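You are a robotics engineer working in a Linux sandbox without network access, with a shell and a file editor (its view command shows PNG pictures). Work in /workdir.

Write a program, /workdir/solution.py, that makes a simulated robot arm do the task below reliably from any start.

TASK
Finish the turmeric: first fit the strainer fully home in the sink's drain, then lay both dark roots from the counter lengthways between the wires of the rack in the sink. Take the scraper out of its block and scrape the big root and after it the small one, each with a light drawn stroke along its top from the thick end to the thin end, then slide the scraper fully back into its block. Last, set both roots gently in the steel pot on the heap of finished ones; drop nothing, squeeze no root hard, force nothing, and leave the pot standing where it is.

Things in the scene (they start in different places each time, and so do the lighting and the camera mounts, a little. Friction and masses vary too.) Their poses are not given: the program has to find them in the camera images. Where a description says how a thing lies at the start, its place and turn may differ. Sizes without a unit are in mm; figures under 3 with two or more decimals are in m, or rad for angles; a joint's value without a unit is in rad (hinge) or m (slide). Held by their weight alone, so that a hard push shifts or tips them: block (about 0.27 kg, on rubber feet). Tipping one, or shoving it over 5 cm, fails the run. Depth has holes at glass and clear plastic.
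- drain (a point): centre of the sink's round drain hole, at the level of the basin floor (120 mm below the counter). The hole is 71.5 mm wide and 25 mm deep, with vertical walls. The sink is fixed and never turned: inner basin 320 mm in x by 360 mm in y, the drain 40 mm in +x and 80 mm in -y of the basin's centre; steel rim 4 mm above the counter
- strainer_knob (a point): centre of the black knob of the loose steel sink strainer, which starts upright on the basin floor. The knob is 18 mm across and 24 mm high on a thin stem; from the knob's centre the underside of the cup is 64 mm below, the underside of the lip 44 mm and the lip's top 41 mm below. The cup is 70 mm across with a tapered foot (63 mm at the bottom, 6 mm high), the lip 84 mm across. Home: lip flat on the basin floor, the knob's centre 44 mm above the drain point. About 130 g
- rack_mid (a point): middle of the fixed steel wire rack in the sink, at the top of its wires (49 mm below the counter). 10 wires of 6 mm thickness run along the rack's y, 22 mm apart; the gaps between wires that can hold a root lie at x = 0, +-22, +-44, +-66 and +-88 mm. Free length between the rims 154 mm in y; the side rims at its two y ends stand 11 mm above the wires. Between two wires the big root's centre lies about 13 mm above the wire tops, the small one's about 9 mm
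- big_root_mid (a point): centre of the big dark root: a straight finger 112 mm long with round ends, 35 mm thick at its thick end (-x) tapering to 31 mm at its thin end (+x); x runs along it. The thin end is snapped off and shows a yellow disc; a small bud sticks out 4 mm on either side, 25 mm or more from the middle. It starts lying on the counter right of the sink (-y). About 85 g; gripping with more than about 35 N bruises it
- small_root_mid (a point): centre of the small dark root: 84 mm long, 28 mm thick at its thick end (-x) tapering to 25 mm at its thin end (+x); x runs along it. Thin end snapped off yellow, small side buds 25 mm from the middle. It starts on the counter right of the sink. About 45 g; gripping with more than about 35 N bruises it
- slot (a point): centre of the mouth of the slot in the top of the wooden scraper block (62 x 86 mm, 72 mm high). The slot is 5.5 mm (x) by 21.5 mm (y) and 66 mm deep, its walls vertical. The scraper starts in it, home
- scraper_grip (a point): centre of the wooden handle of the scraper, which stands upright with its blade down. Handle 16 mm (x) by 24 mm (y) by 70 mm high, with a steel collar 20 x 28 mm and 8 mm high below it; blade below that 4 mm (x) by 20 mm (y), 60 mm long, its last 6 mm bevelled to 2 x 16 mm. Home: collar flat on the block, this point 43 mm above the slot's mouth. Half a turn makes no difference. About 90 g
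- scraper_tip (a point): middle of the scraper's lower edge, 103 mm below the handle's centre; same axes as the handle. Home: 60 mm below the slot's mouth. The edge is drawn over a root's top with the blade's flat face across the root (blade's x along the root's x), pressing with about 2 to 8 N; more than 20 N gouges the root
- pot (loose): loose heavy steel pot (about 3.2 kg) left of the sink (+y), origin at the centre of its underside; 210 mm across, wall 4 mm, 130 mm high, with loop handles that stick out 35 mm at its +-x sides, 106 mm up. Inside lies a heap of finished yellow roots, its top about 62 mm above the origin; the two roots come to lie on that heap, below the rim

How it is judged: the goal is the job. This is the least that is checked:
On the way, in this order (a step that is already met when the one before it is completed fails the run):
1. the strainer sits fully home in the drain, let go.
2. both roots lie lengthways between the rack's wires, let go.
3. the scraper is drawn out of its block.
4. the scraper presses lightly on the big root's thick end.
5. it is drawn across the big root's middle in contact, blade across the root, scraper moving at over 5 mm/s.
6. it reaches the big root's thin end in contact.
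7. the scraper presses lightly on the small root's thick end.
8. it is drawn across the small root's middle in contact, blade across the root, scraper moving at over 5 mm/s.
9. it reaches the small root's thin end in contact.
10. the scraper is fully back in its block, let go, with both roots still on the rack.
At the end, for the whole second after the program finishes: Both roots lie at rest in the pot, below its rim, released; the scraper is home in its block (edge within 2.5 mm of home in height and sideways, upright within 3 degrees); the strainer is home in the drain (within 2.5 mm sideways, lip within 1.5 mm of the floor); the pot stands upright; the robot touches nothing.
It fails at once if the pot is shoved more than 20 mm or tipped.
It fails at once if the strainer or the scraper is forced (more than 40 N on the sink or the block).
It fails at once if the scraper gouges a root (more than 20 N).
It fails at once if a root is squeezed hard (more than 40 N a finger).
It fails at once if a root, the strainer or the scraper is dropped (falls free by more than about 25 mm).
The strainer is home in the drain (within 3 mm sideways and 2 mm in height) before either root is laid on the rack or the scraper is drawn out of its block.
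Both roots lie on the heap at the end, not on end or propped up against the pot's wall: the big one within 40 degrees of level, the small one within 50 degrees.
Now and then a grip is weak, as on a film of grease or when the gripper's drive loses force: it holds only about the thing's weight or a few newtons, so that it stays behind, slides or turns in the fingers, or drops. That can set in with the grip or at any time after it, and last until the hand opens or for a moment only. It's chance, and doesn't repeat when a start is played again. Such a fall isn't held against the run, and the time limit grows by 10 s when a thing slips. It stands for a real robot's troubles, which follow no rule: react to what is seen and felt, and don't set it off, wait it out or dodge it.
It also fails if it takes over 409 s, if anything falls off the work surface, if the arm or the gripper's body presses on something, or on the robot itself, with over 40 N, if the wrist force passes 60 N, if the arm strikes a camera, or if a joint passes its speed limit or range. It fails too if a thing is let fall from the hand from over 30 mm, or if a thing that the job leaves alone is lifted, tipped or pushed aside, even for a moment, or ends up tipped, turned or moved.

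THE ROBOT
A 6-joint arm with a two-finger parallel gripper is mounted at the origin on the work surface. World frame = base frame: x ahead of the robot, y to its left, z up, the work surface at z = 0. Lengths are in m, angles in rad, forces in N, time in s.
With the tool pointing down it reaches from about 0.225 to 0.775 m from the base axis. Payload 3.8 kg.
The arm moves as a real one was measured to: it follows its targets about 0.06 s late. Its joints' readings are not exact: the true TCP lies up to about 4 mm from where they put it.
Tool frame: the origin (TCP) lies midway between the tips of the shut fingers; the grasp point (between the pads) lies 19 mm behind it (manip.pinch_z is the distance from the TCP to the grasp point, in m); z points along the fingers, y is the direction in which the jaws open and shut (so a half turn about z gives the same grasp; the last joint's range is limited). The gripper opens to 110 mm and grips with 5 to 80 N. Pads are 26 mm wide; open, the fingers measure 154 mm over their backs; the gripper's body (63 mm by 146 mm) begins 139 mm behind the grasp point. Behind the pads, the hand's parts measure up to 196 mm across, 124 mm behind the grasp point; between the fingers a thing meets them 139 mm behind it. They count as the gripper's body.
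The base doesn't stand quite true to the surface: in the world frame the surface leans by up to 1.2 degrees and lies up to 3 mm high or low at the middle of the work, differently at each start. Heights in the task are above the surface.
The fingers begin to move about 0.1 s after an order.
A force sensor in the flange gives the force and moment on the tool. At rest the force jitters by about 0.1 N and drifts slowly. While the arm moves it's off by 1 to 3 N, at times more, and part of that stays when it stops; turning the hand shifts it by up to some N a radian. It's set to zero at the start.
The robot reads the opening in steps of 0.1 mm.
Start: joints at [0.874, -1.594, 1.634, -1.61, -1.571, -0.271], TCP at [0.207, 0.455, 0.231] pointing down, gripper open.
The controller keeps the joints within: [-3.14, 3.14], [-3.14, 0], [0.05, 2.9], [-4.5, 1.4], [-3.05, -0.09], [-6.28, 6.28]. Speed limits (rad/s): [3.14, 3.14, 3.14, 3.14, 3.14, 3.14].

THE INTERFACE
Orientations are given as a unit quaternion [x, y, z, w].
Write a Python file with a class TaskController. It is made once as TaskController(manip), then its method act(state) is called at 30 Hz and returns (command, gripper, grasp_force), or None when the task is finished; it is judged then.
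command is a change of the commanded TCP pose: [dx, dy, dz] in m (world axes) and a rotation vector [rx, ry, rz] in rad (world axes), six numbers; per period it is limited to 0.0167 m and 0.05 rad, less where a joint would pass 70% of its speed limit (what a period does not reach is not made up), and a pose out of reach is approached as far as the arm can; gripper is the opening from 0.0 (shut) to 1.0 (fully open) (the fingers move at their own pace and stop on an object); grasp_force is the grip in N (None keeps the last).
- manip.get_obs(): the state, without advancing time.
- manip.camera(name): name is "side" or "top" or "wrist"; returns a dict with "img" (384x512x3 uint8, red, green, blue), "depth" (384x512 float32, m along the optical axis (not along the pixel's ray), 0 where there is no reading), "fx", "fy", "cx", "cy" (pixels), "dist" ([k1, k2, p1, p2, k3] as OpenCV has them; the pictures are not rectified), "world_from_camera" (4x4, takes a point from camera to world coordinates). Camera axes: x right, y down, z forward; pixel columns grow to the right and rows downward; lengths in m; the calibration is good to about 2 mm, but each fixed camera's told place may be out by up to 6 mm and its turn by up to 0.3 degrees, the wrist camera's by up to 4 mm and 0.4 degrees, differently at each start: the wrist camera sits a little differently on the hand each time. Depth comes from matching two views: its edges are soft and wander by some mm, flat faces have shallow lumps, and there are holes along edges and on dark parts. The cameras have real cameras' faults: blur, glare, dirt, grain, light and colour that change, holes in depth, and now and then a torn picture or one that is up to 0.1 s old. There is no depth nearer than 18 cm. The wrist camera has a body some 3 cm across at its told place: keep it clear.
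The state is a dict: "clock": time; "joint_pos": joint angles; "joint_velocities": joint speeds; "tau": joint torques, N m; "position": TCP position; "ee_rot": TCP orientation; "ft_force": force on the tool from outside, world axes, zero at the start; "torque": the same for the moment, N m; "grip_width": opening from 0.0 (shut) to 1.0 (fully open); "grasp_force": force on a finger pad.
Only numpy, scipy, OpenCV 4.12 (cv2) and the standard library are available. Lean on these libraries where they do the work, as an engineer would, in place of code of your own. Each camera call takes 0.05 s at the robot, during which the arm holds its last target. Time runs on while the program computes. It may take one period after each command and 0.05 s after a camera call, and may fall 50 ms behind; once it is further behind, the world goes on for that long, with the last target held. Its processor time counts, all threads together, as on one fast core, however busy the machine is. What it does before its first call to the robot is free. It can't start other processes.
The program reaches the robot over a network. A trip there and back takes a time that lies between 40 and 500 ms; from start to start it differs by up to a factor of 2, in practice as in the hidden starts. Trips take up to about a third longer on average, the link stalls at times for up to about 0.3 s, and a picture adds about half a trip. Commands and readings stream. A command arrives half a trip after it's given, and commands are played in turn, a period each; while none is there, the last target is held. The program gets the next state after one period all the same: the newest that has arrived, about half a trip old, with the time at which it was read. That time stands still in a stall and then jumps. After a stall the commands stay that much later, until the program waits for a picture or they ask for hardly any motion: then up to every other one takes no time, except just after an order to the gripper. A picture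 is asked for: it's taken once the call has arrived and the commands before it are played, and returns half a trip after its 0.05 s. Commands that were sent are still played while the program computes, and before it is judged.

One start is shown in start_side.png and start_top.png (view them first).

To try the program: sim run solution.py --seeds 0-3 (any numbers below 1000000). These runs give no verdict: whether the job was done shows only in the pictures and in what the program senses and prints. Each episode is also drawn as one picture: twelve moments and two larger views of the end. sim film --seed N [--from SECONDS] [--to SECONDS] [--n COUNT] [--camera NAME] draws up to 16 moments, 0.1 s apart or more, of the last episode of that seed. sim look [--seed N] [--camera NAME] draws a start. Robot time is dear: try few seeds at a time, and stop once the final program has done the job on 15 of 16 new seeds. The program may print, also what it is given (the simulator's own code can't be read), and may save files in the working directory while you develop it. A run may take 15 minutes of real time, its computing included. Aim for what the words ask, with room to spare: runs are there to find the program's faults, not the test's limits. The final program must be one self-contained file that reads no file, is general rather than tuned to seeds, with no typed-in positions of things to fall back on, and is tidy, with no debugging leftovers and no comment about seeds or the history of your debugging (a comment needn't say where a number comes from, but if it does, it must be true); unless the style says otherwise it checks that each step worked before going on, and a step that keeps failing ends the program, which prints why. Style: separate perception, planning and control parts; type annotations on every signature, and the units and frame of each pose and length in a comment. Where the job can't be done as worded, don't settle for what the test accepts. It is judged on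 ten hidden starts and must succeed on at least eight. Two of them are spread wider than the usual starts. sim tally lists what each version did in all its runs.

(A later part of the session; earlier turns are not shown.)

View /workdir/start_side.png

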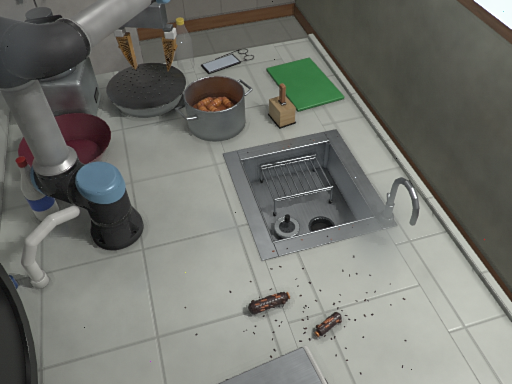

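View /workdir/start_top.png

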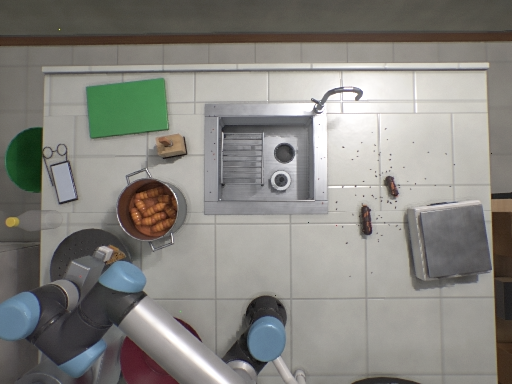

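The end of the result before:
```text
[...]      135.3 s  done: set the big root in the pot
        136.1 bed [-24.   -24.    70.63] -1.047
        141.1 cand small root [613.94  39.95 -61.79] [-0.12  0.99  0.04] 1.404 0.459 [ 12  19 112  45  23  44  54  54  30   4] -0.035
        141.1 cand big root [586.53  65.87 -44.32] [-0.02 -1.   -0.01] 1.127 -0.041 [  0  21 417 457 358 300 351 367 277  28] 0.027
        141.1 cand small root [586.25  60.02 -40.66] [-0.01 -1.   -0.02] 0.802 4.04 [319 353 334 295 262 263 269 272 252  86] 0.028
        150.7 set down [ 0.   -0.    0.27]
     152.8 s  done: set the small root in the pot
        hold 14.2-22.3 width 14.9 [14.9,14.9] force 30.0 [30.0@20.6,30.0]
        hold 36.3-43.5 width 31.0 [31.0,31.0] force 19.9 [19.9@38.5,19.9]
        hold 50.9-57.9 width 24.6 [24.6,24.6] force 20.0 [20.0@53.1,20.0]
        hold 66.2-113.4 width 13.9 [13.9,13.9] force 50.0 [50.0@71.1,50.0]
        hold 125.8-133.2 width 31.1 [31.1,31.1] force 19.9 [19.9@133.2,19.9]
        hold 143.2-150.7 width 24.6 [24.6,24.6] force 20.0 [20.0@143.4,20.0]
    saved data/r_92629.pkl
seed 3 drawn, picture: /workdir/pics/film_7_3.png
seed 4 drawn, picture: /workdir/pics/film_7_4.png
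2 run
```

```bash
cd /workdir; cat >> dev/lib.py <<'E'
def plot(rows,f='/tmp/p.png',w=800,h=260):
    out=[]
    for row in rows:
        r=[]
        for title,x,ys in row:
            im=np.full((h,w,3),255,np.uint8);ys=np.atleast_2d(ys);lo,hi=ys.min(),ys.max()+1e-9
            for g in np.linspace(0,1,5):
                yy=int(h-20-g*(h-45));cv2.line(im,(45,yy),(w-5,yy),(220,220,220));cv2.putText(im,f'{lo+g*(hi-lo):.2f}',(0,yy),0,.35,(0,0,0))
            for g in np.linspace(0,.9,10): cv2.putText(im,f'{x.min()+g*np.ptp(x):.1f}',(int(35+g*(w-50)),h-5),0,.35,(0,0,0))
            for y,c in zip(ys,[(0,0,220),(0,150,0),(220,0,0),(0,0,0)]):
                cv2.polylines(im,[np.c_[45+(x-x.min())/np.ptp(x)*(w-50),h-20-(y-lo)/(hi-lo)*(h-45)].astype(np.int32)],False,c)
            cv2.putText(im,title,(50,14),0,.5,(0,0,0));r.append(im)
        out.append(np.hstack(r))
    cv2.imwrite(f,np.vstack(out))
def strokes(items):
    rows=[]
    for n,a,b in items:
        L=load(n)[1];s=L[(L[:,0]>a-.8)&(L[:,0]<b)];F=s[:,7:10]-s[:8,7:10].mean(0);y=abs(s[:,5]-s[0,5])*1e3
        rows.append([(f'{n} F',y,F.T),('z meas',y[24:],s[24:,6]*1e3)])
    plot(rows)
E
python3 -c "
exec(open('dev/lib.py').read())
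strokes([(75587,77.9,87.6),(75587,93,100.3),(92629,76.5,86.1),(92629,91.7,99)])
S,L=load(92629);show(L,29,30.4,3)
print([round(s[0],1) for s in S])
sheet([(at(S,69.5),.06,.2),(at(S,73),-.05,.08),(at(S,147),0.03,.13),(at(S,152.8),0.03,.13)])
S,L=load(75587);show(L,138,139.5,3)
"
```

View /tmp/p.png

View /tmp/a.png

```text
[[ 29.02 341.39 -97.11   3.95 341.36 -97.09   3.89   1.02  -0.56   0.25  -0.01  -0.07   0.     0.43   0.     0.  ]
 [ 29.12 341.39 -97.11   3.95 341.4  -97.11   3.94   1.12  -0.43   0.41   0.01  -0.08  -0.01   0.43   0.     0.  ]
 [ 29.23 341.39 -97.11   3.95 341.4  -97.11   3.95   0.88  -0.27   0.47   0.    -0.08  -0.01   0.43   0.     0.  ]
 [ 29.32 341.39 -97.11   3.95 341.4  -97.11   3.95   0.92  -0.45   0.25   0.01  -0.07  -0.01   0.43   0.     0.  ]
 [ 29.43 341.39 -97.11   3.43 341.41 -97.12   3.96   1.08  -0.66   0.11  -0.    -0.07  -0.01   0.43   0.     0.  ]
 [ 29.52 341.39 -97.11   3.22 341.4  -97.12   3.97   1.    -0.74   0.13   0.    -0.08  -0.     0.43   0.     0.  ]
 [ 29.62 341.39 -97.11   3.13 341.42 -97.13   3.92   1.12  -0.35   0.86  -0.01  -0.08  -0.     0.43   0.     0.  ]
 [ 29.71 341.39 -97.11   3.01 341.41 -97.12   3.54   1.34  -0.55   0.43   0.    -0.07  -0.     0.43   0.     0.  ]
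 [ 29.82 341.39 -97.11   2.74 341.43 -97.13   3.26   0.9   -0.12   1.77   0.08   0.04  -0.01   0.43   0.83   0.  ]
 [ 29.93 341.39 -97.11  -0.53 341.46 -97.14  -1.1    0.47  -0.56   2.69   0.13   0.13  -0.     0.43   1.26   0.  ]
 [ 30.02 341.39 -97.11   6.92 341.46 -97.17  -1.18   0.3    0.16   3.89   0.2    0.21  -0.01   0.43   1.73   0.  ]
 [ 30.13 341.39 -97.11  21.12 341.51 -97.19  -1.4   -0.93   0.92   6.98   0.4    0.5   -0.02   0.43   3.48   0.  ]
 [ 30.23 341.39 -97.11  37.83 341.33 -97.05  -0.34   1.29  -0.46  -0.94  -0.    -0.08  -0.     0.43   0.     0.  ]
 [ 30.32 341.39 -97.11  52.03 341.1  -96.87   6.52   0.9   -0.02  -2.23  -0.01  -0.07  -0.01   0.43   0.     0.  ]]
[np.float64(0.4), np.float64(0.4), np.float64(6.4), np.float64(11.0), np.float64(11.9), np.float64(16.5), np.float64(24.2), np.float64(25.8), np.float64(27.7), np.float64(32.7), np.float64(33.8), np.float64(40.3), np.float64(45.5), np.float64(48.3), np.float64(55.2), np.float64(60.0), np.float64(62.9), np.float64(64.2), np.float64(66.4), np.float64(69.7), np.float64(72.7), np.float64(87.9), np.float64(101.7), np.float64(115.3), np.float64(116.9), np.float64(120.2), np.float64(129.9), np.float64(135.3), np.float64(136.1), np.float64(141.0), np.float64(147.4), np.float64(152.8)]
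[[138.01 600.54  78.79 -48.87 600.18  78.8  -47.77  -0.24   0.74  -1.53  -0.01   0.04   0.    50.46   0.     0.  ]
 [138.11 600.54  78.79 -48.87 600.27  78.79 -49.21  -0.41   0.81  -0.2   -0.01   0.03  -0.01  49.91   0.     0.  ]
 [138.19 600.54  78.79 -48.87 600.47  78.79 -48.98  -0.44   0.28  -0.11  -0.01  -0.02   0.    27.67   0.28   0.  ]
 [138.31 600.54  78.79 -48.87 600.58  78.78 -48.83  -0.33   0.3    0.53  -0.    -0.     0.01  24.09  19.94   0.  ]
 [138.39 600.54  78.79 -48.87 600.6   78.78 -48.81  -0.51   0.09   1.21  -0.05   0.02   0.05  24.41  14.63   0.  ]
 [138.51 600.54  78.79 -48.87 600.59  78.79 -48.82  -0.3    0.15   0.3    0.01  -0.03   0.    26.37   1.36   0.  ]
 [138.61 600.54  78.79 -48.87 600.56  78.8  -48.85  -0.38   0.61   0.09   0.    -0.03   0.02  26.48   1.29   0.  ]
 [138.7  600.54  78.79 -46.75 600.56  78.8  -48.84  -0.41   0.27  -0.02   0.01  -0.04   0.    26.48   1.29   0.  ]
 [138.81 600.54  78.79 -35.82 600.56  78.8  -48.85  -0.31   0.8    0.26   0.01  -0.03   0.01  26.48   1.29   0.  ]
 [138.91 600.54  78.79 -16.39 600.53  78.8  -48.79  -0.39   0.62  -0.16   0.01  -0.01   0.    26.48   1.29   0.  ]
 [139.02 600.54  78.79  10.06 600.11  78.77 -44.51  -0.76   0.84  -1.98  -0.     0.04   0.    26.48   1.29   0.  ]
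 [139.1  600.54  78.79  41.51 600.1   78.79 -33.95   0.12   0.55  -1.77  -0.    -0.11   0.01  23.87   0.91   0.  ]
 [139.19 600.54  78.79  54.84 600.17  78.81 -15.52  -0.49   0.05  -1.17  -0.01   0.05  -0.01   4.23   0.   110.  ]
 [139.3  600.54  78.79  65.74 600.28  78.8   13.67  -0.21   0.13  -1.98  -0.     0.06  -0.01   0.43   0.   110.  ]
 [139.41 600.54  78.79  84.51 600.87  78.78  47.35  -0.46  -0.23   7.83  -0.02   0.06  -0.01   0.43   0.   110.  ]]
```

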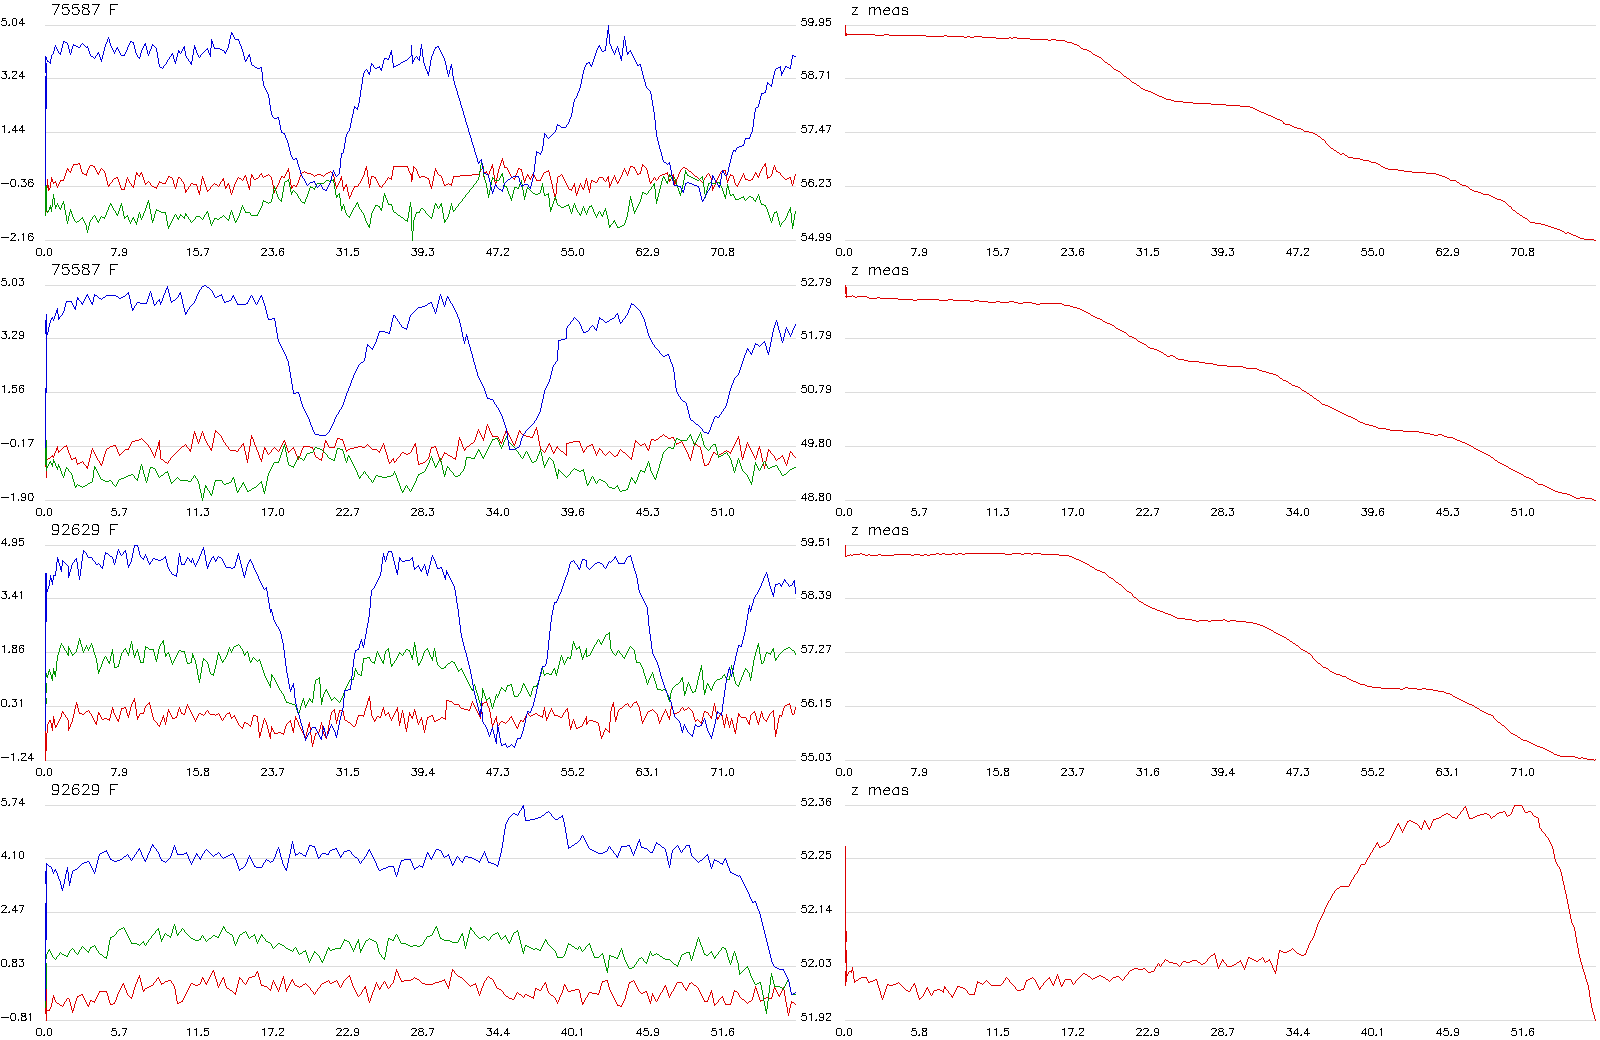

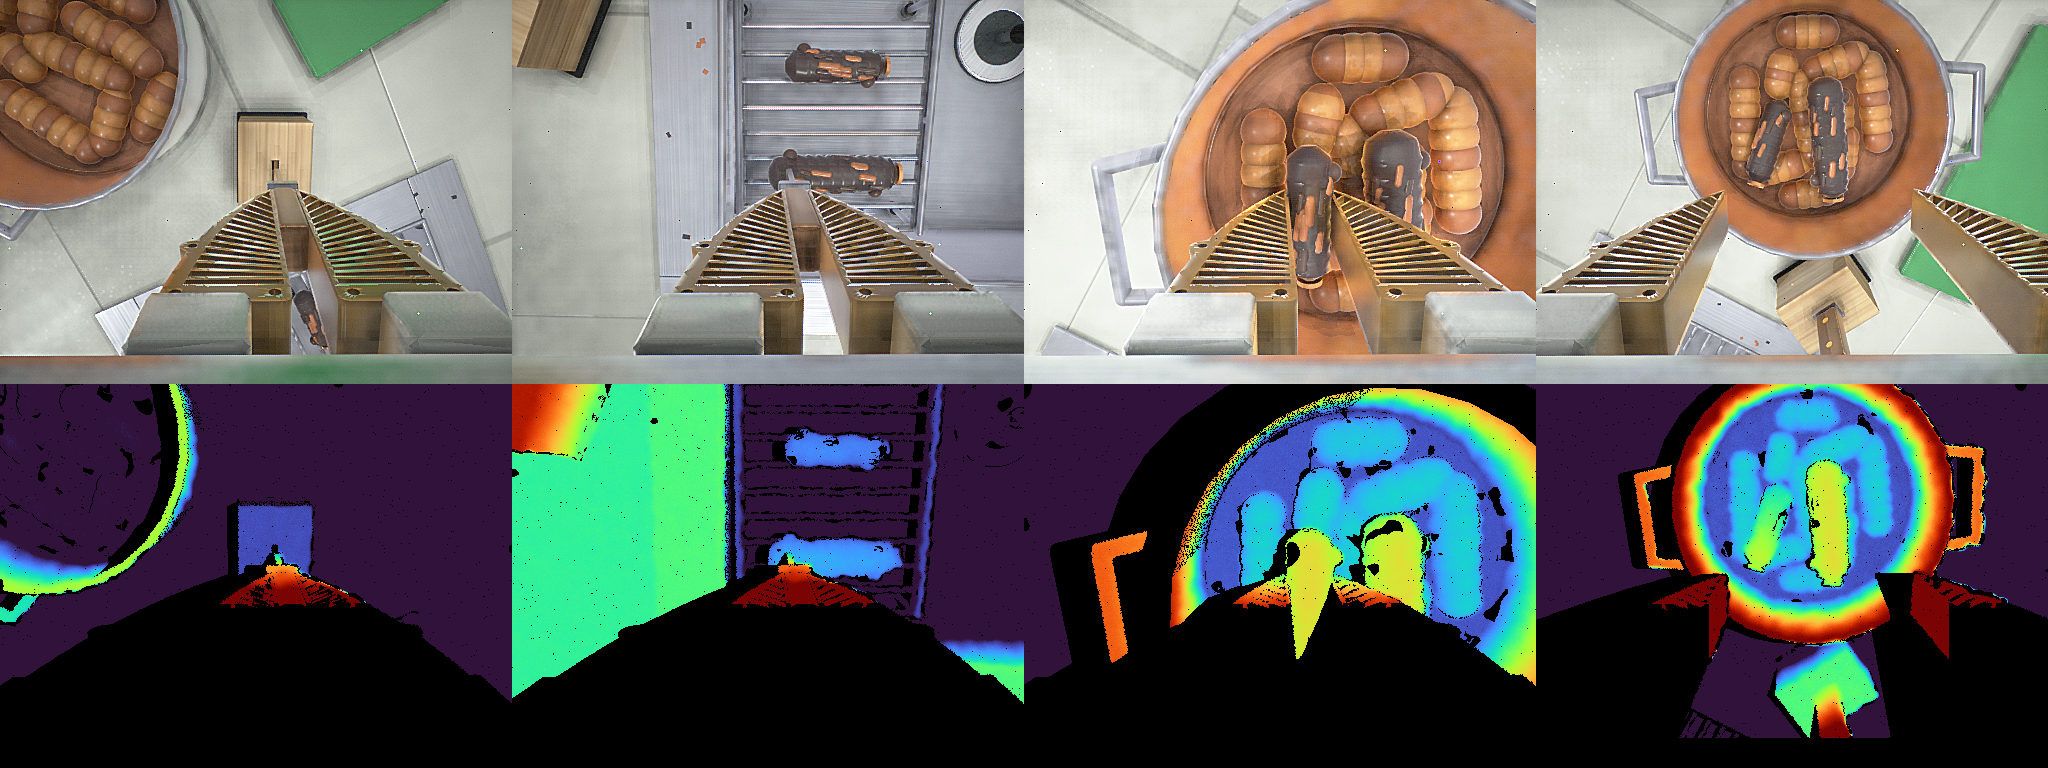

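```bash
cd /workdir; cat > /tmp/t.py <<'E'
exec(open('dev/lib.py').read())
def prof(kind,s):
    a,b=kind.span;e=np.linspace(a,b,5);r=np.linspace(kind.thick_radius,kind.thin_radius,4)
    d=np.maximum(np.maximum(e[:-1]-s[:,None],s[:,None]-e[1:])-.001,0)
    return (r+np.sqrt(np.maximum(r*r-d*d,0))).max(1)
for n,a,b,k in [(75587,77.9,87.6,BIG),(75587,93,100.3,SMALL),(92629,76.5,86.1,BIG)]:
    L=load(n)[1];s=L[(L[:,0]>a-1.5)&(L[:,0]<b)];F=s[:,9]-s[:15,9].mean();y=abs(s[:,5]-s[0,5])+k.span[0];z=s[:,6]
    f=lambda x:np.maximum(x[0]*1e3*(prof(k,y*x[4]-x[1]/1e3)+x[2]/1e3+x[3]*y-z),0)-F
    r=optimize.least_squares(f,[8,1,(z[70]-2*k.thick_radius)*1e3+.3,-.005,1]);print(np.round(r.x,4).tolist(),r.fun.std())
ims=[];ps=[]
for n,ts in((92629,(69.7,72.7,101.7)),(75587,(71.7,74.5,103))):
    S,L=load(n)
    for t in ts:
        v=at(S,t);P=transformed(np.linalg.inv(v.tool),v.points).reshape(-1,3)*1e3
        im=np.full((600,300,3),255,np.uint8)
        px=lambda x,z:(int(150+x*4),int(230+z*4))
        for a,b in(((-12,-60),(12,10)),((-14,10),(14,18)),((-10,18),(10,78))):cv2.rectangle(im,px(*a),px(*b),(0,200,0))
        for p in P[(abs(P[:,1])<6)&(abs(P[:,0])<40)&(P[:,2]<95)]: cv2.circle(im,px(p[0],p[2]),1,(0,0,255) if abs(p[1])<2 else (255,0,0),-1)
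        ps.append(im);ims.append(cv2.resize(v.image[150:300,250:325,::-1].astype(np.uint8),None,fx=4,fy=4,interpolation=cv2.INTER_CUBIC))
cv2.imwrite('/tmp/a.png',np.vstack([np.hstack(ims),np.hstack(ps)]))
E
python3 /tmp/t.py
```

View /tmp/a.png

```text
[9.7306, 0.4609, 24.822, -0.0086, 1.0115] 0.47451294676657696
[8.2785, 0.2076, 24.714, -0.0124, 1.0099] 0.5769094258238607
[10.6862, 1.0745, 24.6247, -0.0027, 1.0371] 0.5376094372462322
```

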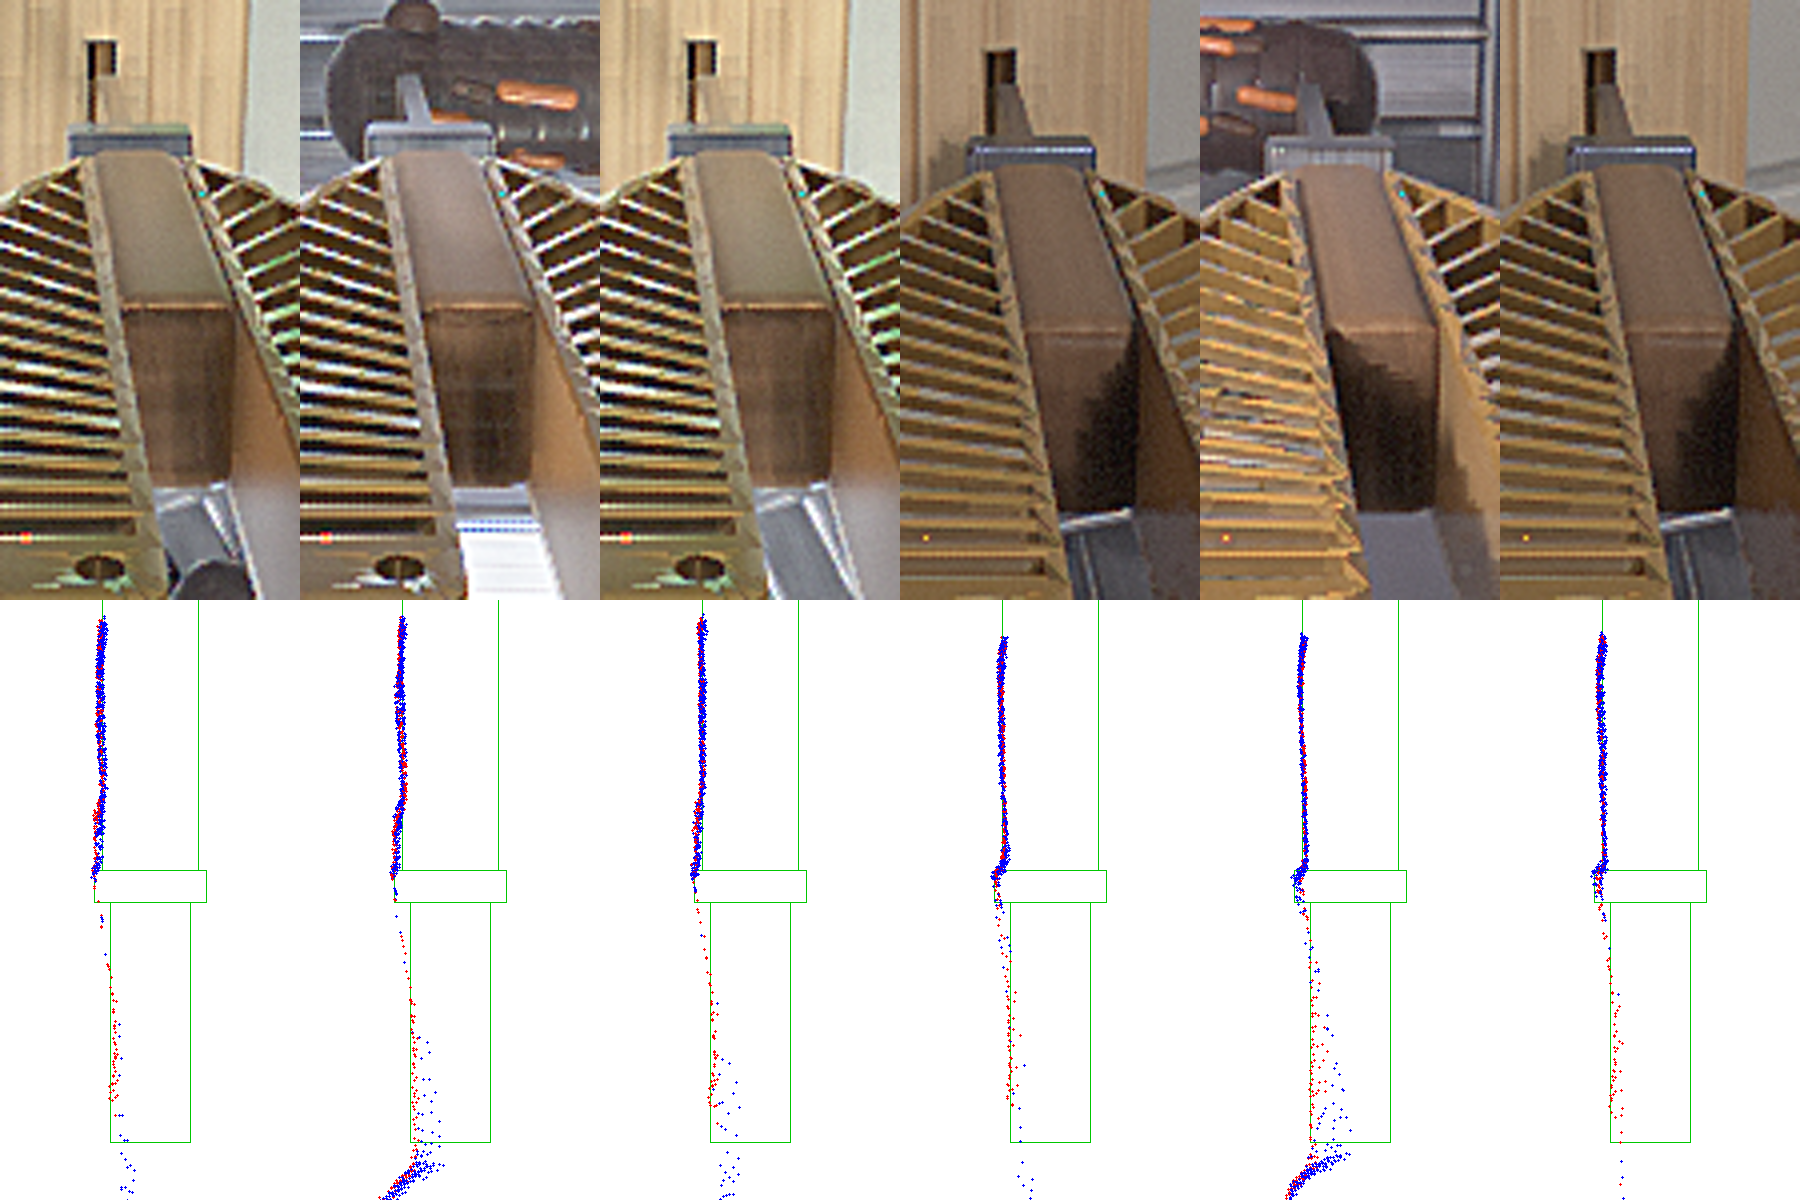

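```bash
cd /workdir; python3 -c "
exec(open('dev/lib.py').read())
for n,a,b in [(75587,77.9,87.6),(75587,93,100.3),(92629,76.5,86.1),(92629,91.7,99)]:
    L=load(n)[1];s=L[(L[:,0]>a-1.5)&(L[:,0]<b)];F=s[:,7:13]-s[:15,7:13].mean(0);y=abs(s[:,5]-s[0,5])*1e3
    print(n);print(np.array([[x,*F[abs(y-x)<1.2].mean(0)[[1,2,3,4]],s[abs(y-x)<1.2,6].mean()*1e3] for x in range(2,56,3)]).T)
for n,ts in((92629,(116.9,135.3,152.8)),(75587,(117.1,131.9,156.2))):
  S,L=load(n)
  for t in ts:
    v=at(S,t);t0=time.time();r=find_roots(v,v.tool[:3,3],.12);print(len(r),time.time()-t0)
"
```

```text
75587
[[ 2.    5.    8.   11.   14.   17.   20.   23.   26.   29.   32.   35.   38.   41.   44.   47.   50.   53.  ]
 [-1.13 -1.56 -1.27 -1.25 -1.45 -1.46 -1.34 -0.98 -0.58 -0.29 -1.08 -1.14 -1.46 -1.24   nan -0.17 -0.54 -0.78]
 [ 4.24  4.12  4.21  4.1   4.03  4.18  4.31  2.92  0.57 -0.28  1.43  3.66  3.97  3.97   nan -0.18 -0.21  1.28]
 [-0.42 -0.44 -0.44 -0.42 -0.43 -0.43 -0.42 -0.27 -0.01 -0.01 -0.18 -0.38 -0.42 -0.42   nan  0.02 -0.01 -0.14]
 [ 0.02  0.    0.01  0.01  0.01  0.01  0.01 -0.01 -0.01 -0.    0.02  0.03  0.01  0.01   nan -0.01 -0.    0.01]
 [59.73 59.72 59.7  59.69 59.67 59.64 59.62 59.57 59.26 58.82 58.41 58.19 58.12 58.08   nan 57.62 57.29 56.91]]
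75587
[[ 2.    5.    8.   11.   14.   17.   20.   23.   26.   29.   32.   35.   38.   41.   44.   47.   50.   53.  ]
 [-1.1  -1.24 -1.02 -1.3  -1.3  -0.95 -0.35 -0.63 -1.14 -0.86 -0.68 -0.11 -0.67 -1.09 -1.33 -0.38 -0.12 -0.91]
 [ 4.21  4.54  4.39  4.53  4.44  3.81  0.53  1.53  3.54  4.26  2.89  0.28  1.82  3.62  4.03  2.33  0.44  2.56]
 [-0.42 -0.43 -0.43 -0.42 -0.41 -0.27  0.01 -0.14 -0.33 -0.37 -0.16  0.   -0.19 -0.35 -0.38 -0.08 -0.02 -0.22]
 [ 0.03  0.03  0.02  0.02  0.02  0.    0.    0.02  0.04  0.03 -0.   -0.    0.03  0.04  0.03 -0.01  0.01  0.04]
 [52.56 52.52 52.51 52.48 52.45 52.39 52.04 51.65 51.39 51.28 51.15 50.77 50.35 50.12 50.04 49.83 49.41 49.04]]
92629
[[ 2.    5.    8.   11.   14.   17.   20.   23.   26.   29.   32.   35.   38.   41.   44.   47.   50.   53.  ]
 [ 1.7   1.72  1.73  1.76  1.71  1.29  1.86  1.25  0.33  0.62  0.88  1.67  1.8   1.63  1.2   0.5   0.68  1.18]
 [ 4.22  4.47  4.52  4.48  4.29  4.49  4.24  3.51  0.68 -0.48  0.96  3.97  4.37  4.25  2.26 -0.39 -0.49  2.07]
 [ 0.49  0.52  0.53  0.51  0.49  0.48  0.49  0.35  0.03  0.02  0.16  0.44  0.49  0.47  0.18 -0.    0.04  0.28]
 [ 0.04  0.02  0.02  0.01  0.01  0.02  0.01  0.    0.    0.02  0.02  0.04  0.01  0.01 -0.03  0.    0.01  0.03]
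 [59.31 59.3  59.31 59.32 59.33 59.33 59.32 59.28 59.04 58.68 58.23 58.   57.93 57.93 57.82 57.5  57.03 56.73]]
92629
[[ 2.    5.    8.   11.   14.   17.   20.   23.   26.   29.   32.   35.   38.   41.   44.   47.   50.   53.  ]
 [ 1.54  1.9   1.93  2.1   2.08  1.89  1.53  1.73  1.82  1.93  1.98  2.04  1.66  1.66  1.28  1.39  1.54  1.19]
 [ 3.63  4.09  4.26  4.24  4.14  4.04  4.36  4.25  3.9   4.07  4.12  4.71  5.39  4.56  4.4   4.33  4.19  3.52]
 [ 0.55  0.59  0.6   0.6   0.6   0.59  0.6   0.59  0.59  0.6   0.61  0.67  0.53  0.5   0.44  0.43  0.41  0.32]
 [ 0.09  0.01 -0.07 -0.08 -0.08 -0.08 -0.09 -0.09 -0.08 -0.08 -0.09 -0.02 -0.   -0.02 -0.01 -0.01 -0.01 -0.01]
 [52.   51.98 51.98 51.99 51.99 52.   52.01 52.02 52.04 52.04 52.04 52.07 52.2  52.28 52.32 52.34 52.34 52.32]]
cand small root [554.11 507.6   45.  ] [ 0.63 -0.78  0.02] 1.0836068203768183 0.10601564081094193 [220 248 241 220 232 230 226 205 196 182] 0.21228334
cand small root [542.63 465.42  45.73] [-0.56  0.83 -0.02] 1.2411636549616605 -1.0513964894542165 [185 211 230 196 137 162 187 226 232 209] 0.22779049
cand big root [591.93 442.29 121.05] [0.09 0.96 0.25] 1.7002947072886796 1.4227336768025176 [55 73 86 92 71 84 71 87 77 93] -0.006672191
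cand small root [550.4  410.66  43.76] [0.5  0.86 0.07] 1.8301927686343193 0.1258146095789282 [ 87 108 196 160  81  46  52  74  90  77] 0.2261547
2 0.20202851295471191
cand small root [556.49 503.91  45.02] [-0.63  0.78  0.04] 0.8833499324093484 -0.017398179184604845 [175 191 190 208 218 215 204 216 183 188] 0.21420379
cand big root [530.21 456.95  72.06] [ 0.59 -0.81  0.04] 0.7599233159289345 0.00775406247984281 [280 364 381 379 367 411 401 353 392 279] 0.033222612
2 0.09627485275268555
cand big root [530.62 457.25  72.18] [-0.59  0.8   0.02] 0.7461460070422952 -0.35863785293181305 [155 315 345 366 396 333 390 403 435 388] 0.03276461
cand small root [484.93 426.12  62.  ] [-0.19  0.94 -0.27] 0.740330206253518 -0.5066515502723792 [148 215 219 198 198 211 191 199 171 156] 0.043462966
cand small root [602.35 487.13 115.54] [-0.46  0.88  0.1 ] 1.5791938874548648 -0.3920422571055936 [ 0  0 33 63 71 70 70 70 48 60] -0.0055491696
2 0.12349271774291992
cand small root [356.6  416.47  44.78] [-0.42 -0.91 -0.01] 1.188939336624029 -0.1319543863146597 [176 236 243 235 211 204 215 219 221 206] 0.2592071
cand big root [469.34 365.53 111.55] [-0.38 -0.92  0.04] 1.644110656283664 -4.814599140576505 [ 40 107  91  87  82  90  76  83  99   7] 0.0070580672
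cand big root [338.87 298.59 112.31] [ 0.98 -0.21 -0.01] 1.5592156142710492 1.691473566873714 [ 36 113  81  81  65  72  71  61  65  66] -1.9562552e-08
cand small root [471.9  384.26 115.9 ] [-0.05  1.    0.08] 1.6983783997014772 0.5619056255753647 [59 62 59 58 45 64 73 76 44 64] 0.004132997
cand small root [390.46 444.98  44.59] [-0.94 -0.32  0.09] 1.9571494454078209 -1.1665294467494305 [ 92 238 181  72  47  45  83 152 227 145] 0.24089049
1 0.18146562576293945
cand small root [429.48 358.32  44.46] [-0.5  -0.87  0.04] 1.1474969566195836 -0.19388002622333644 [204 199 217 226 222 209 224 225 201 190] 0.25282264
cand small root [315.99 407.96  44.53] [0.35 0.94 0.02] 0.9113157392311345 0.1933232494391648 [180 175 205 196 221 223 211 224 183 200] 0.25834984
cand big root [367.52 404.36  70.73] [-0.43 -0.9   0.02] 0.7526305072661552 -0.09156341235654754 [260 450 406 427 432 416 420 408 387 312] 0.05219338
cand big root [462.23 343.17 110.9 ] [-0.53 -0.85  0.02] 1.68932953815733 -4.020709214219193 [ 84  94  86  79  63  82  88 100  82  97] 0.006880772
cand big root [308.97 319.01 112.13] [ 0.83 -0.56  0.  ] 1.5617590524326872 1.69119148293367 [ 26 111  81  58  64  75  74  69  62  69] 0.0
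cand small root [440.61 410.49  43.79] [-0.29  0.96  0.01] 1.910321322314307 -0.1843917025458871 [ 57 156 190  91 211 188 120  35  11 100] 0.22821437
2 0.21986675262451172
cand small root [411.46 381.4   66.36] [-0.29 -0.96 -0.04] 0.8726849157323087 -0.22609393201298014 [160 236 232 235 236 228 211 161 134 144] 0.052608903
cand big root [366.72 403.52  70.67] [0.42 0.91 0.03] 0.7582399059783747 0.04479464126643751 [279 394 403 404 413 418 431 389 450 351] 0.052592136
cand big root [470.87 394.46 111.69] [ 0.11 -0.99  0.02] 1.831579231956403 0.5542783738537713 [ 81  94 103  67  74  68 102 106  68 110] -3.912511e-08
cand small root [477.01 378.13 113.61] [-0.15 -0.99  0.04] 1.5318857826139551 -3.8876489053981165 [42 72 76 57 74 83 65 52 63 91] 0.0027587146
cand big root [353.35 293.05 112.32] [ 1.   -0.05 -0.  ] 1.598601628767089 1.3069285869579268 [ 15 108  59  57  76  76  81  69  75  88] -6.102026e-08
cand big root [315.21 399.13  41.04] [0.23 0.97 0.01] 1.4955962471563735 0.7103334915752558 [ 70 136 171 217 278 208 290 322 283 259] 0.2549857
4 0.20613956451416016
```

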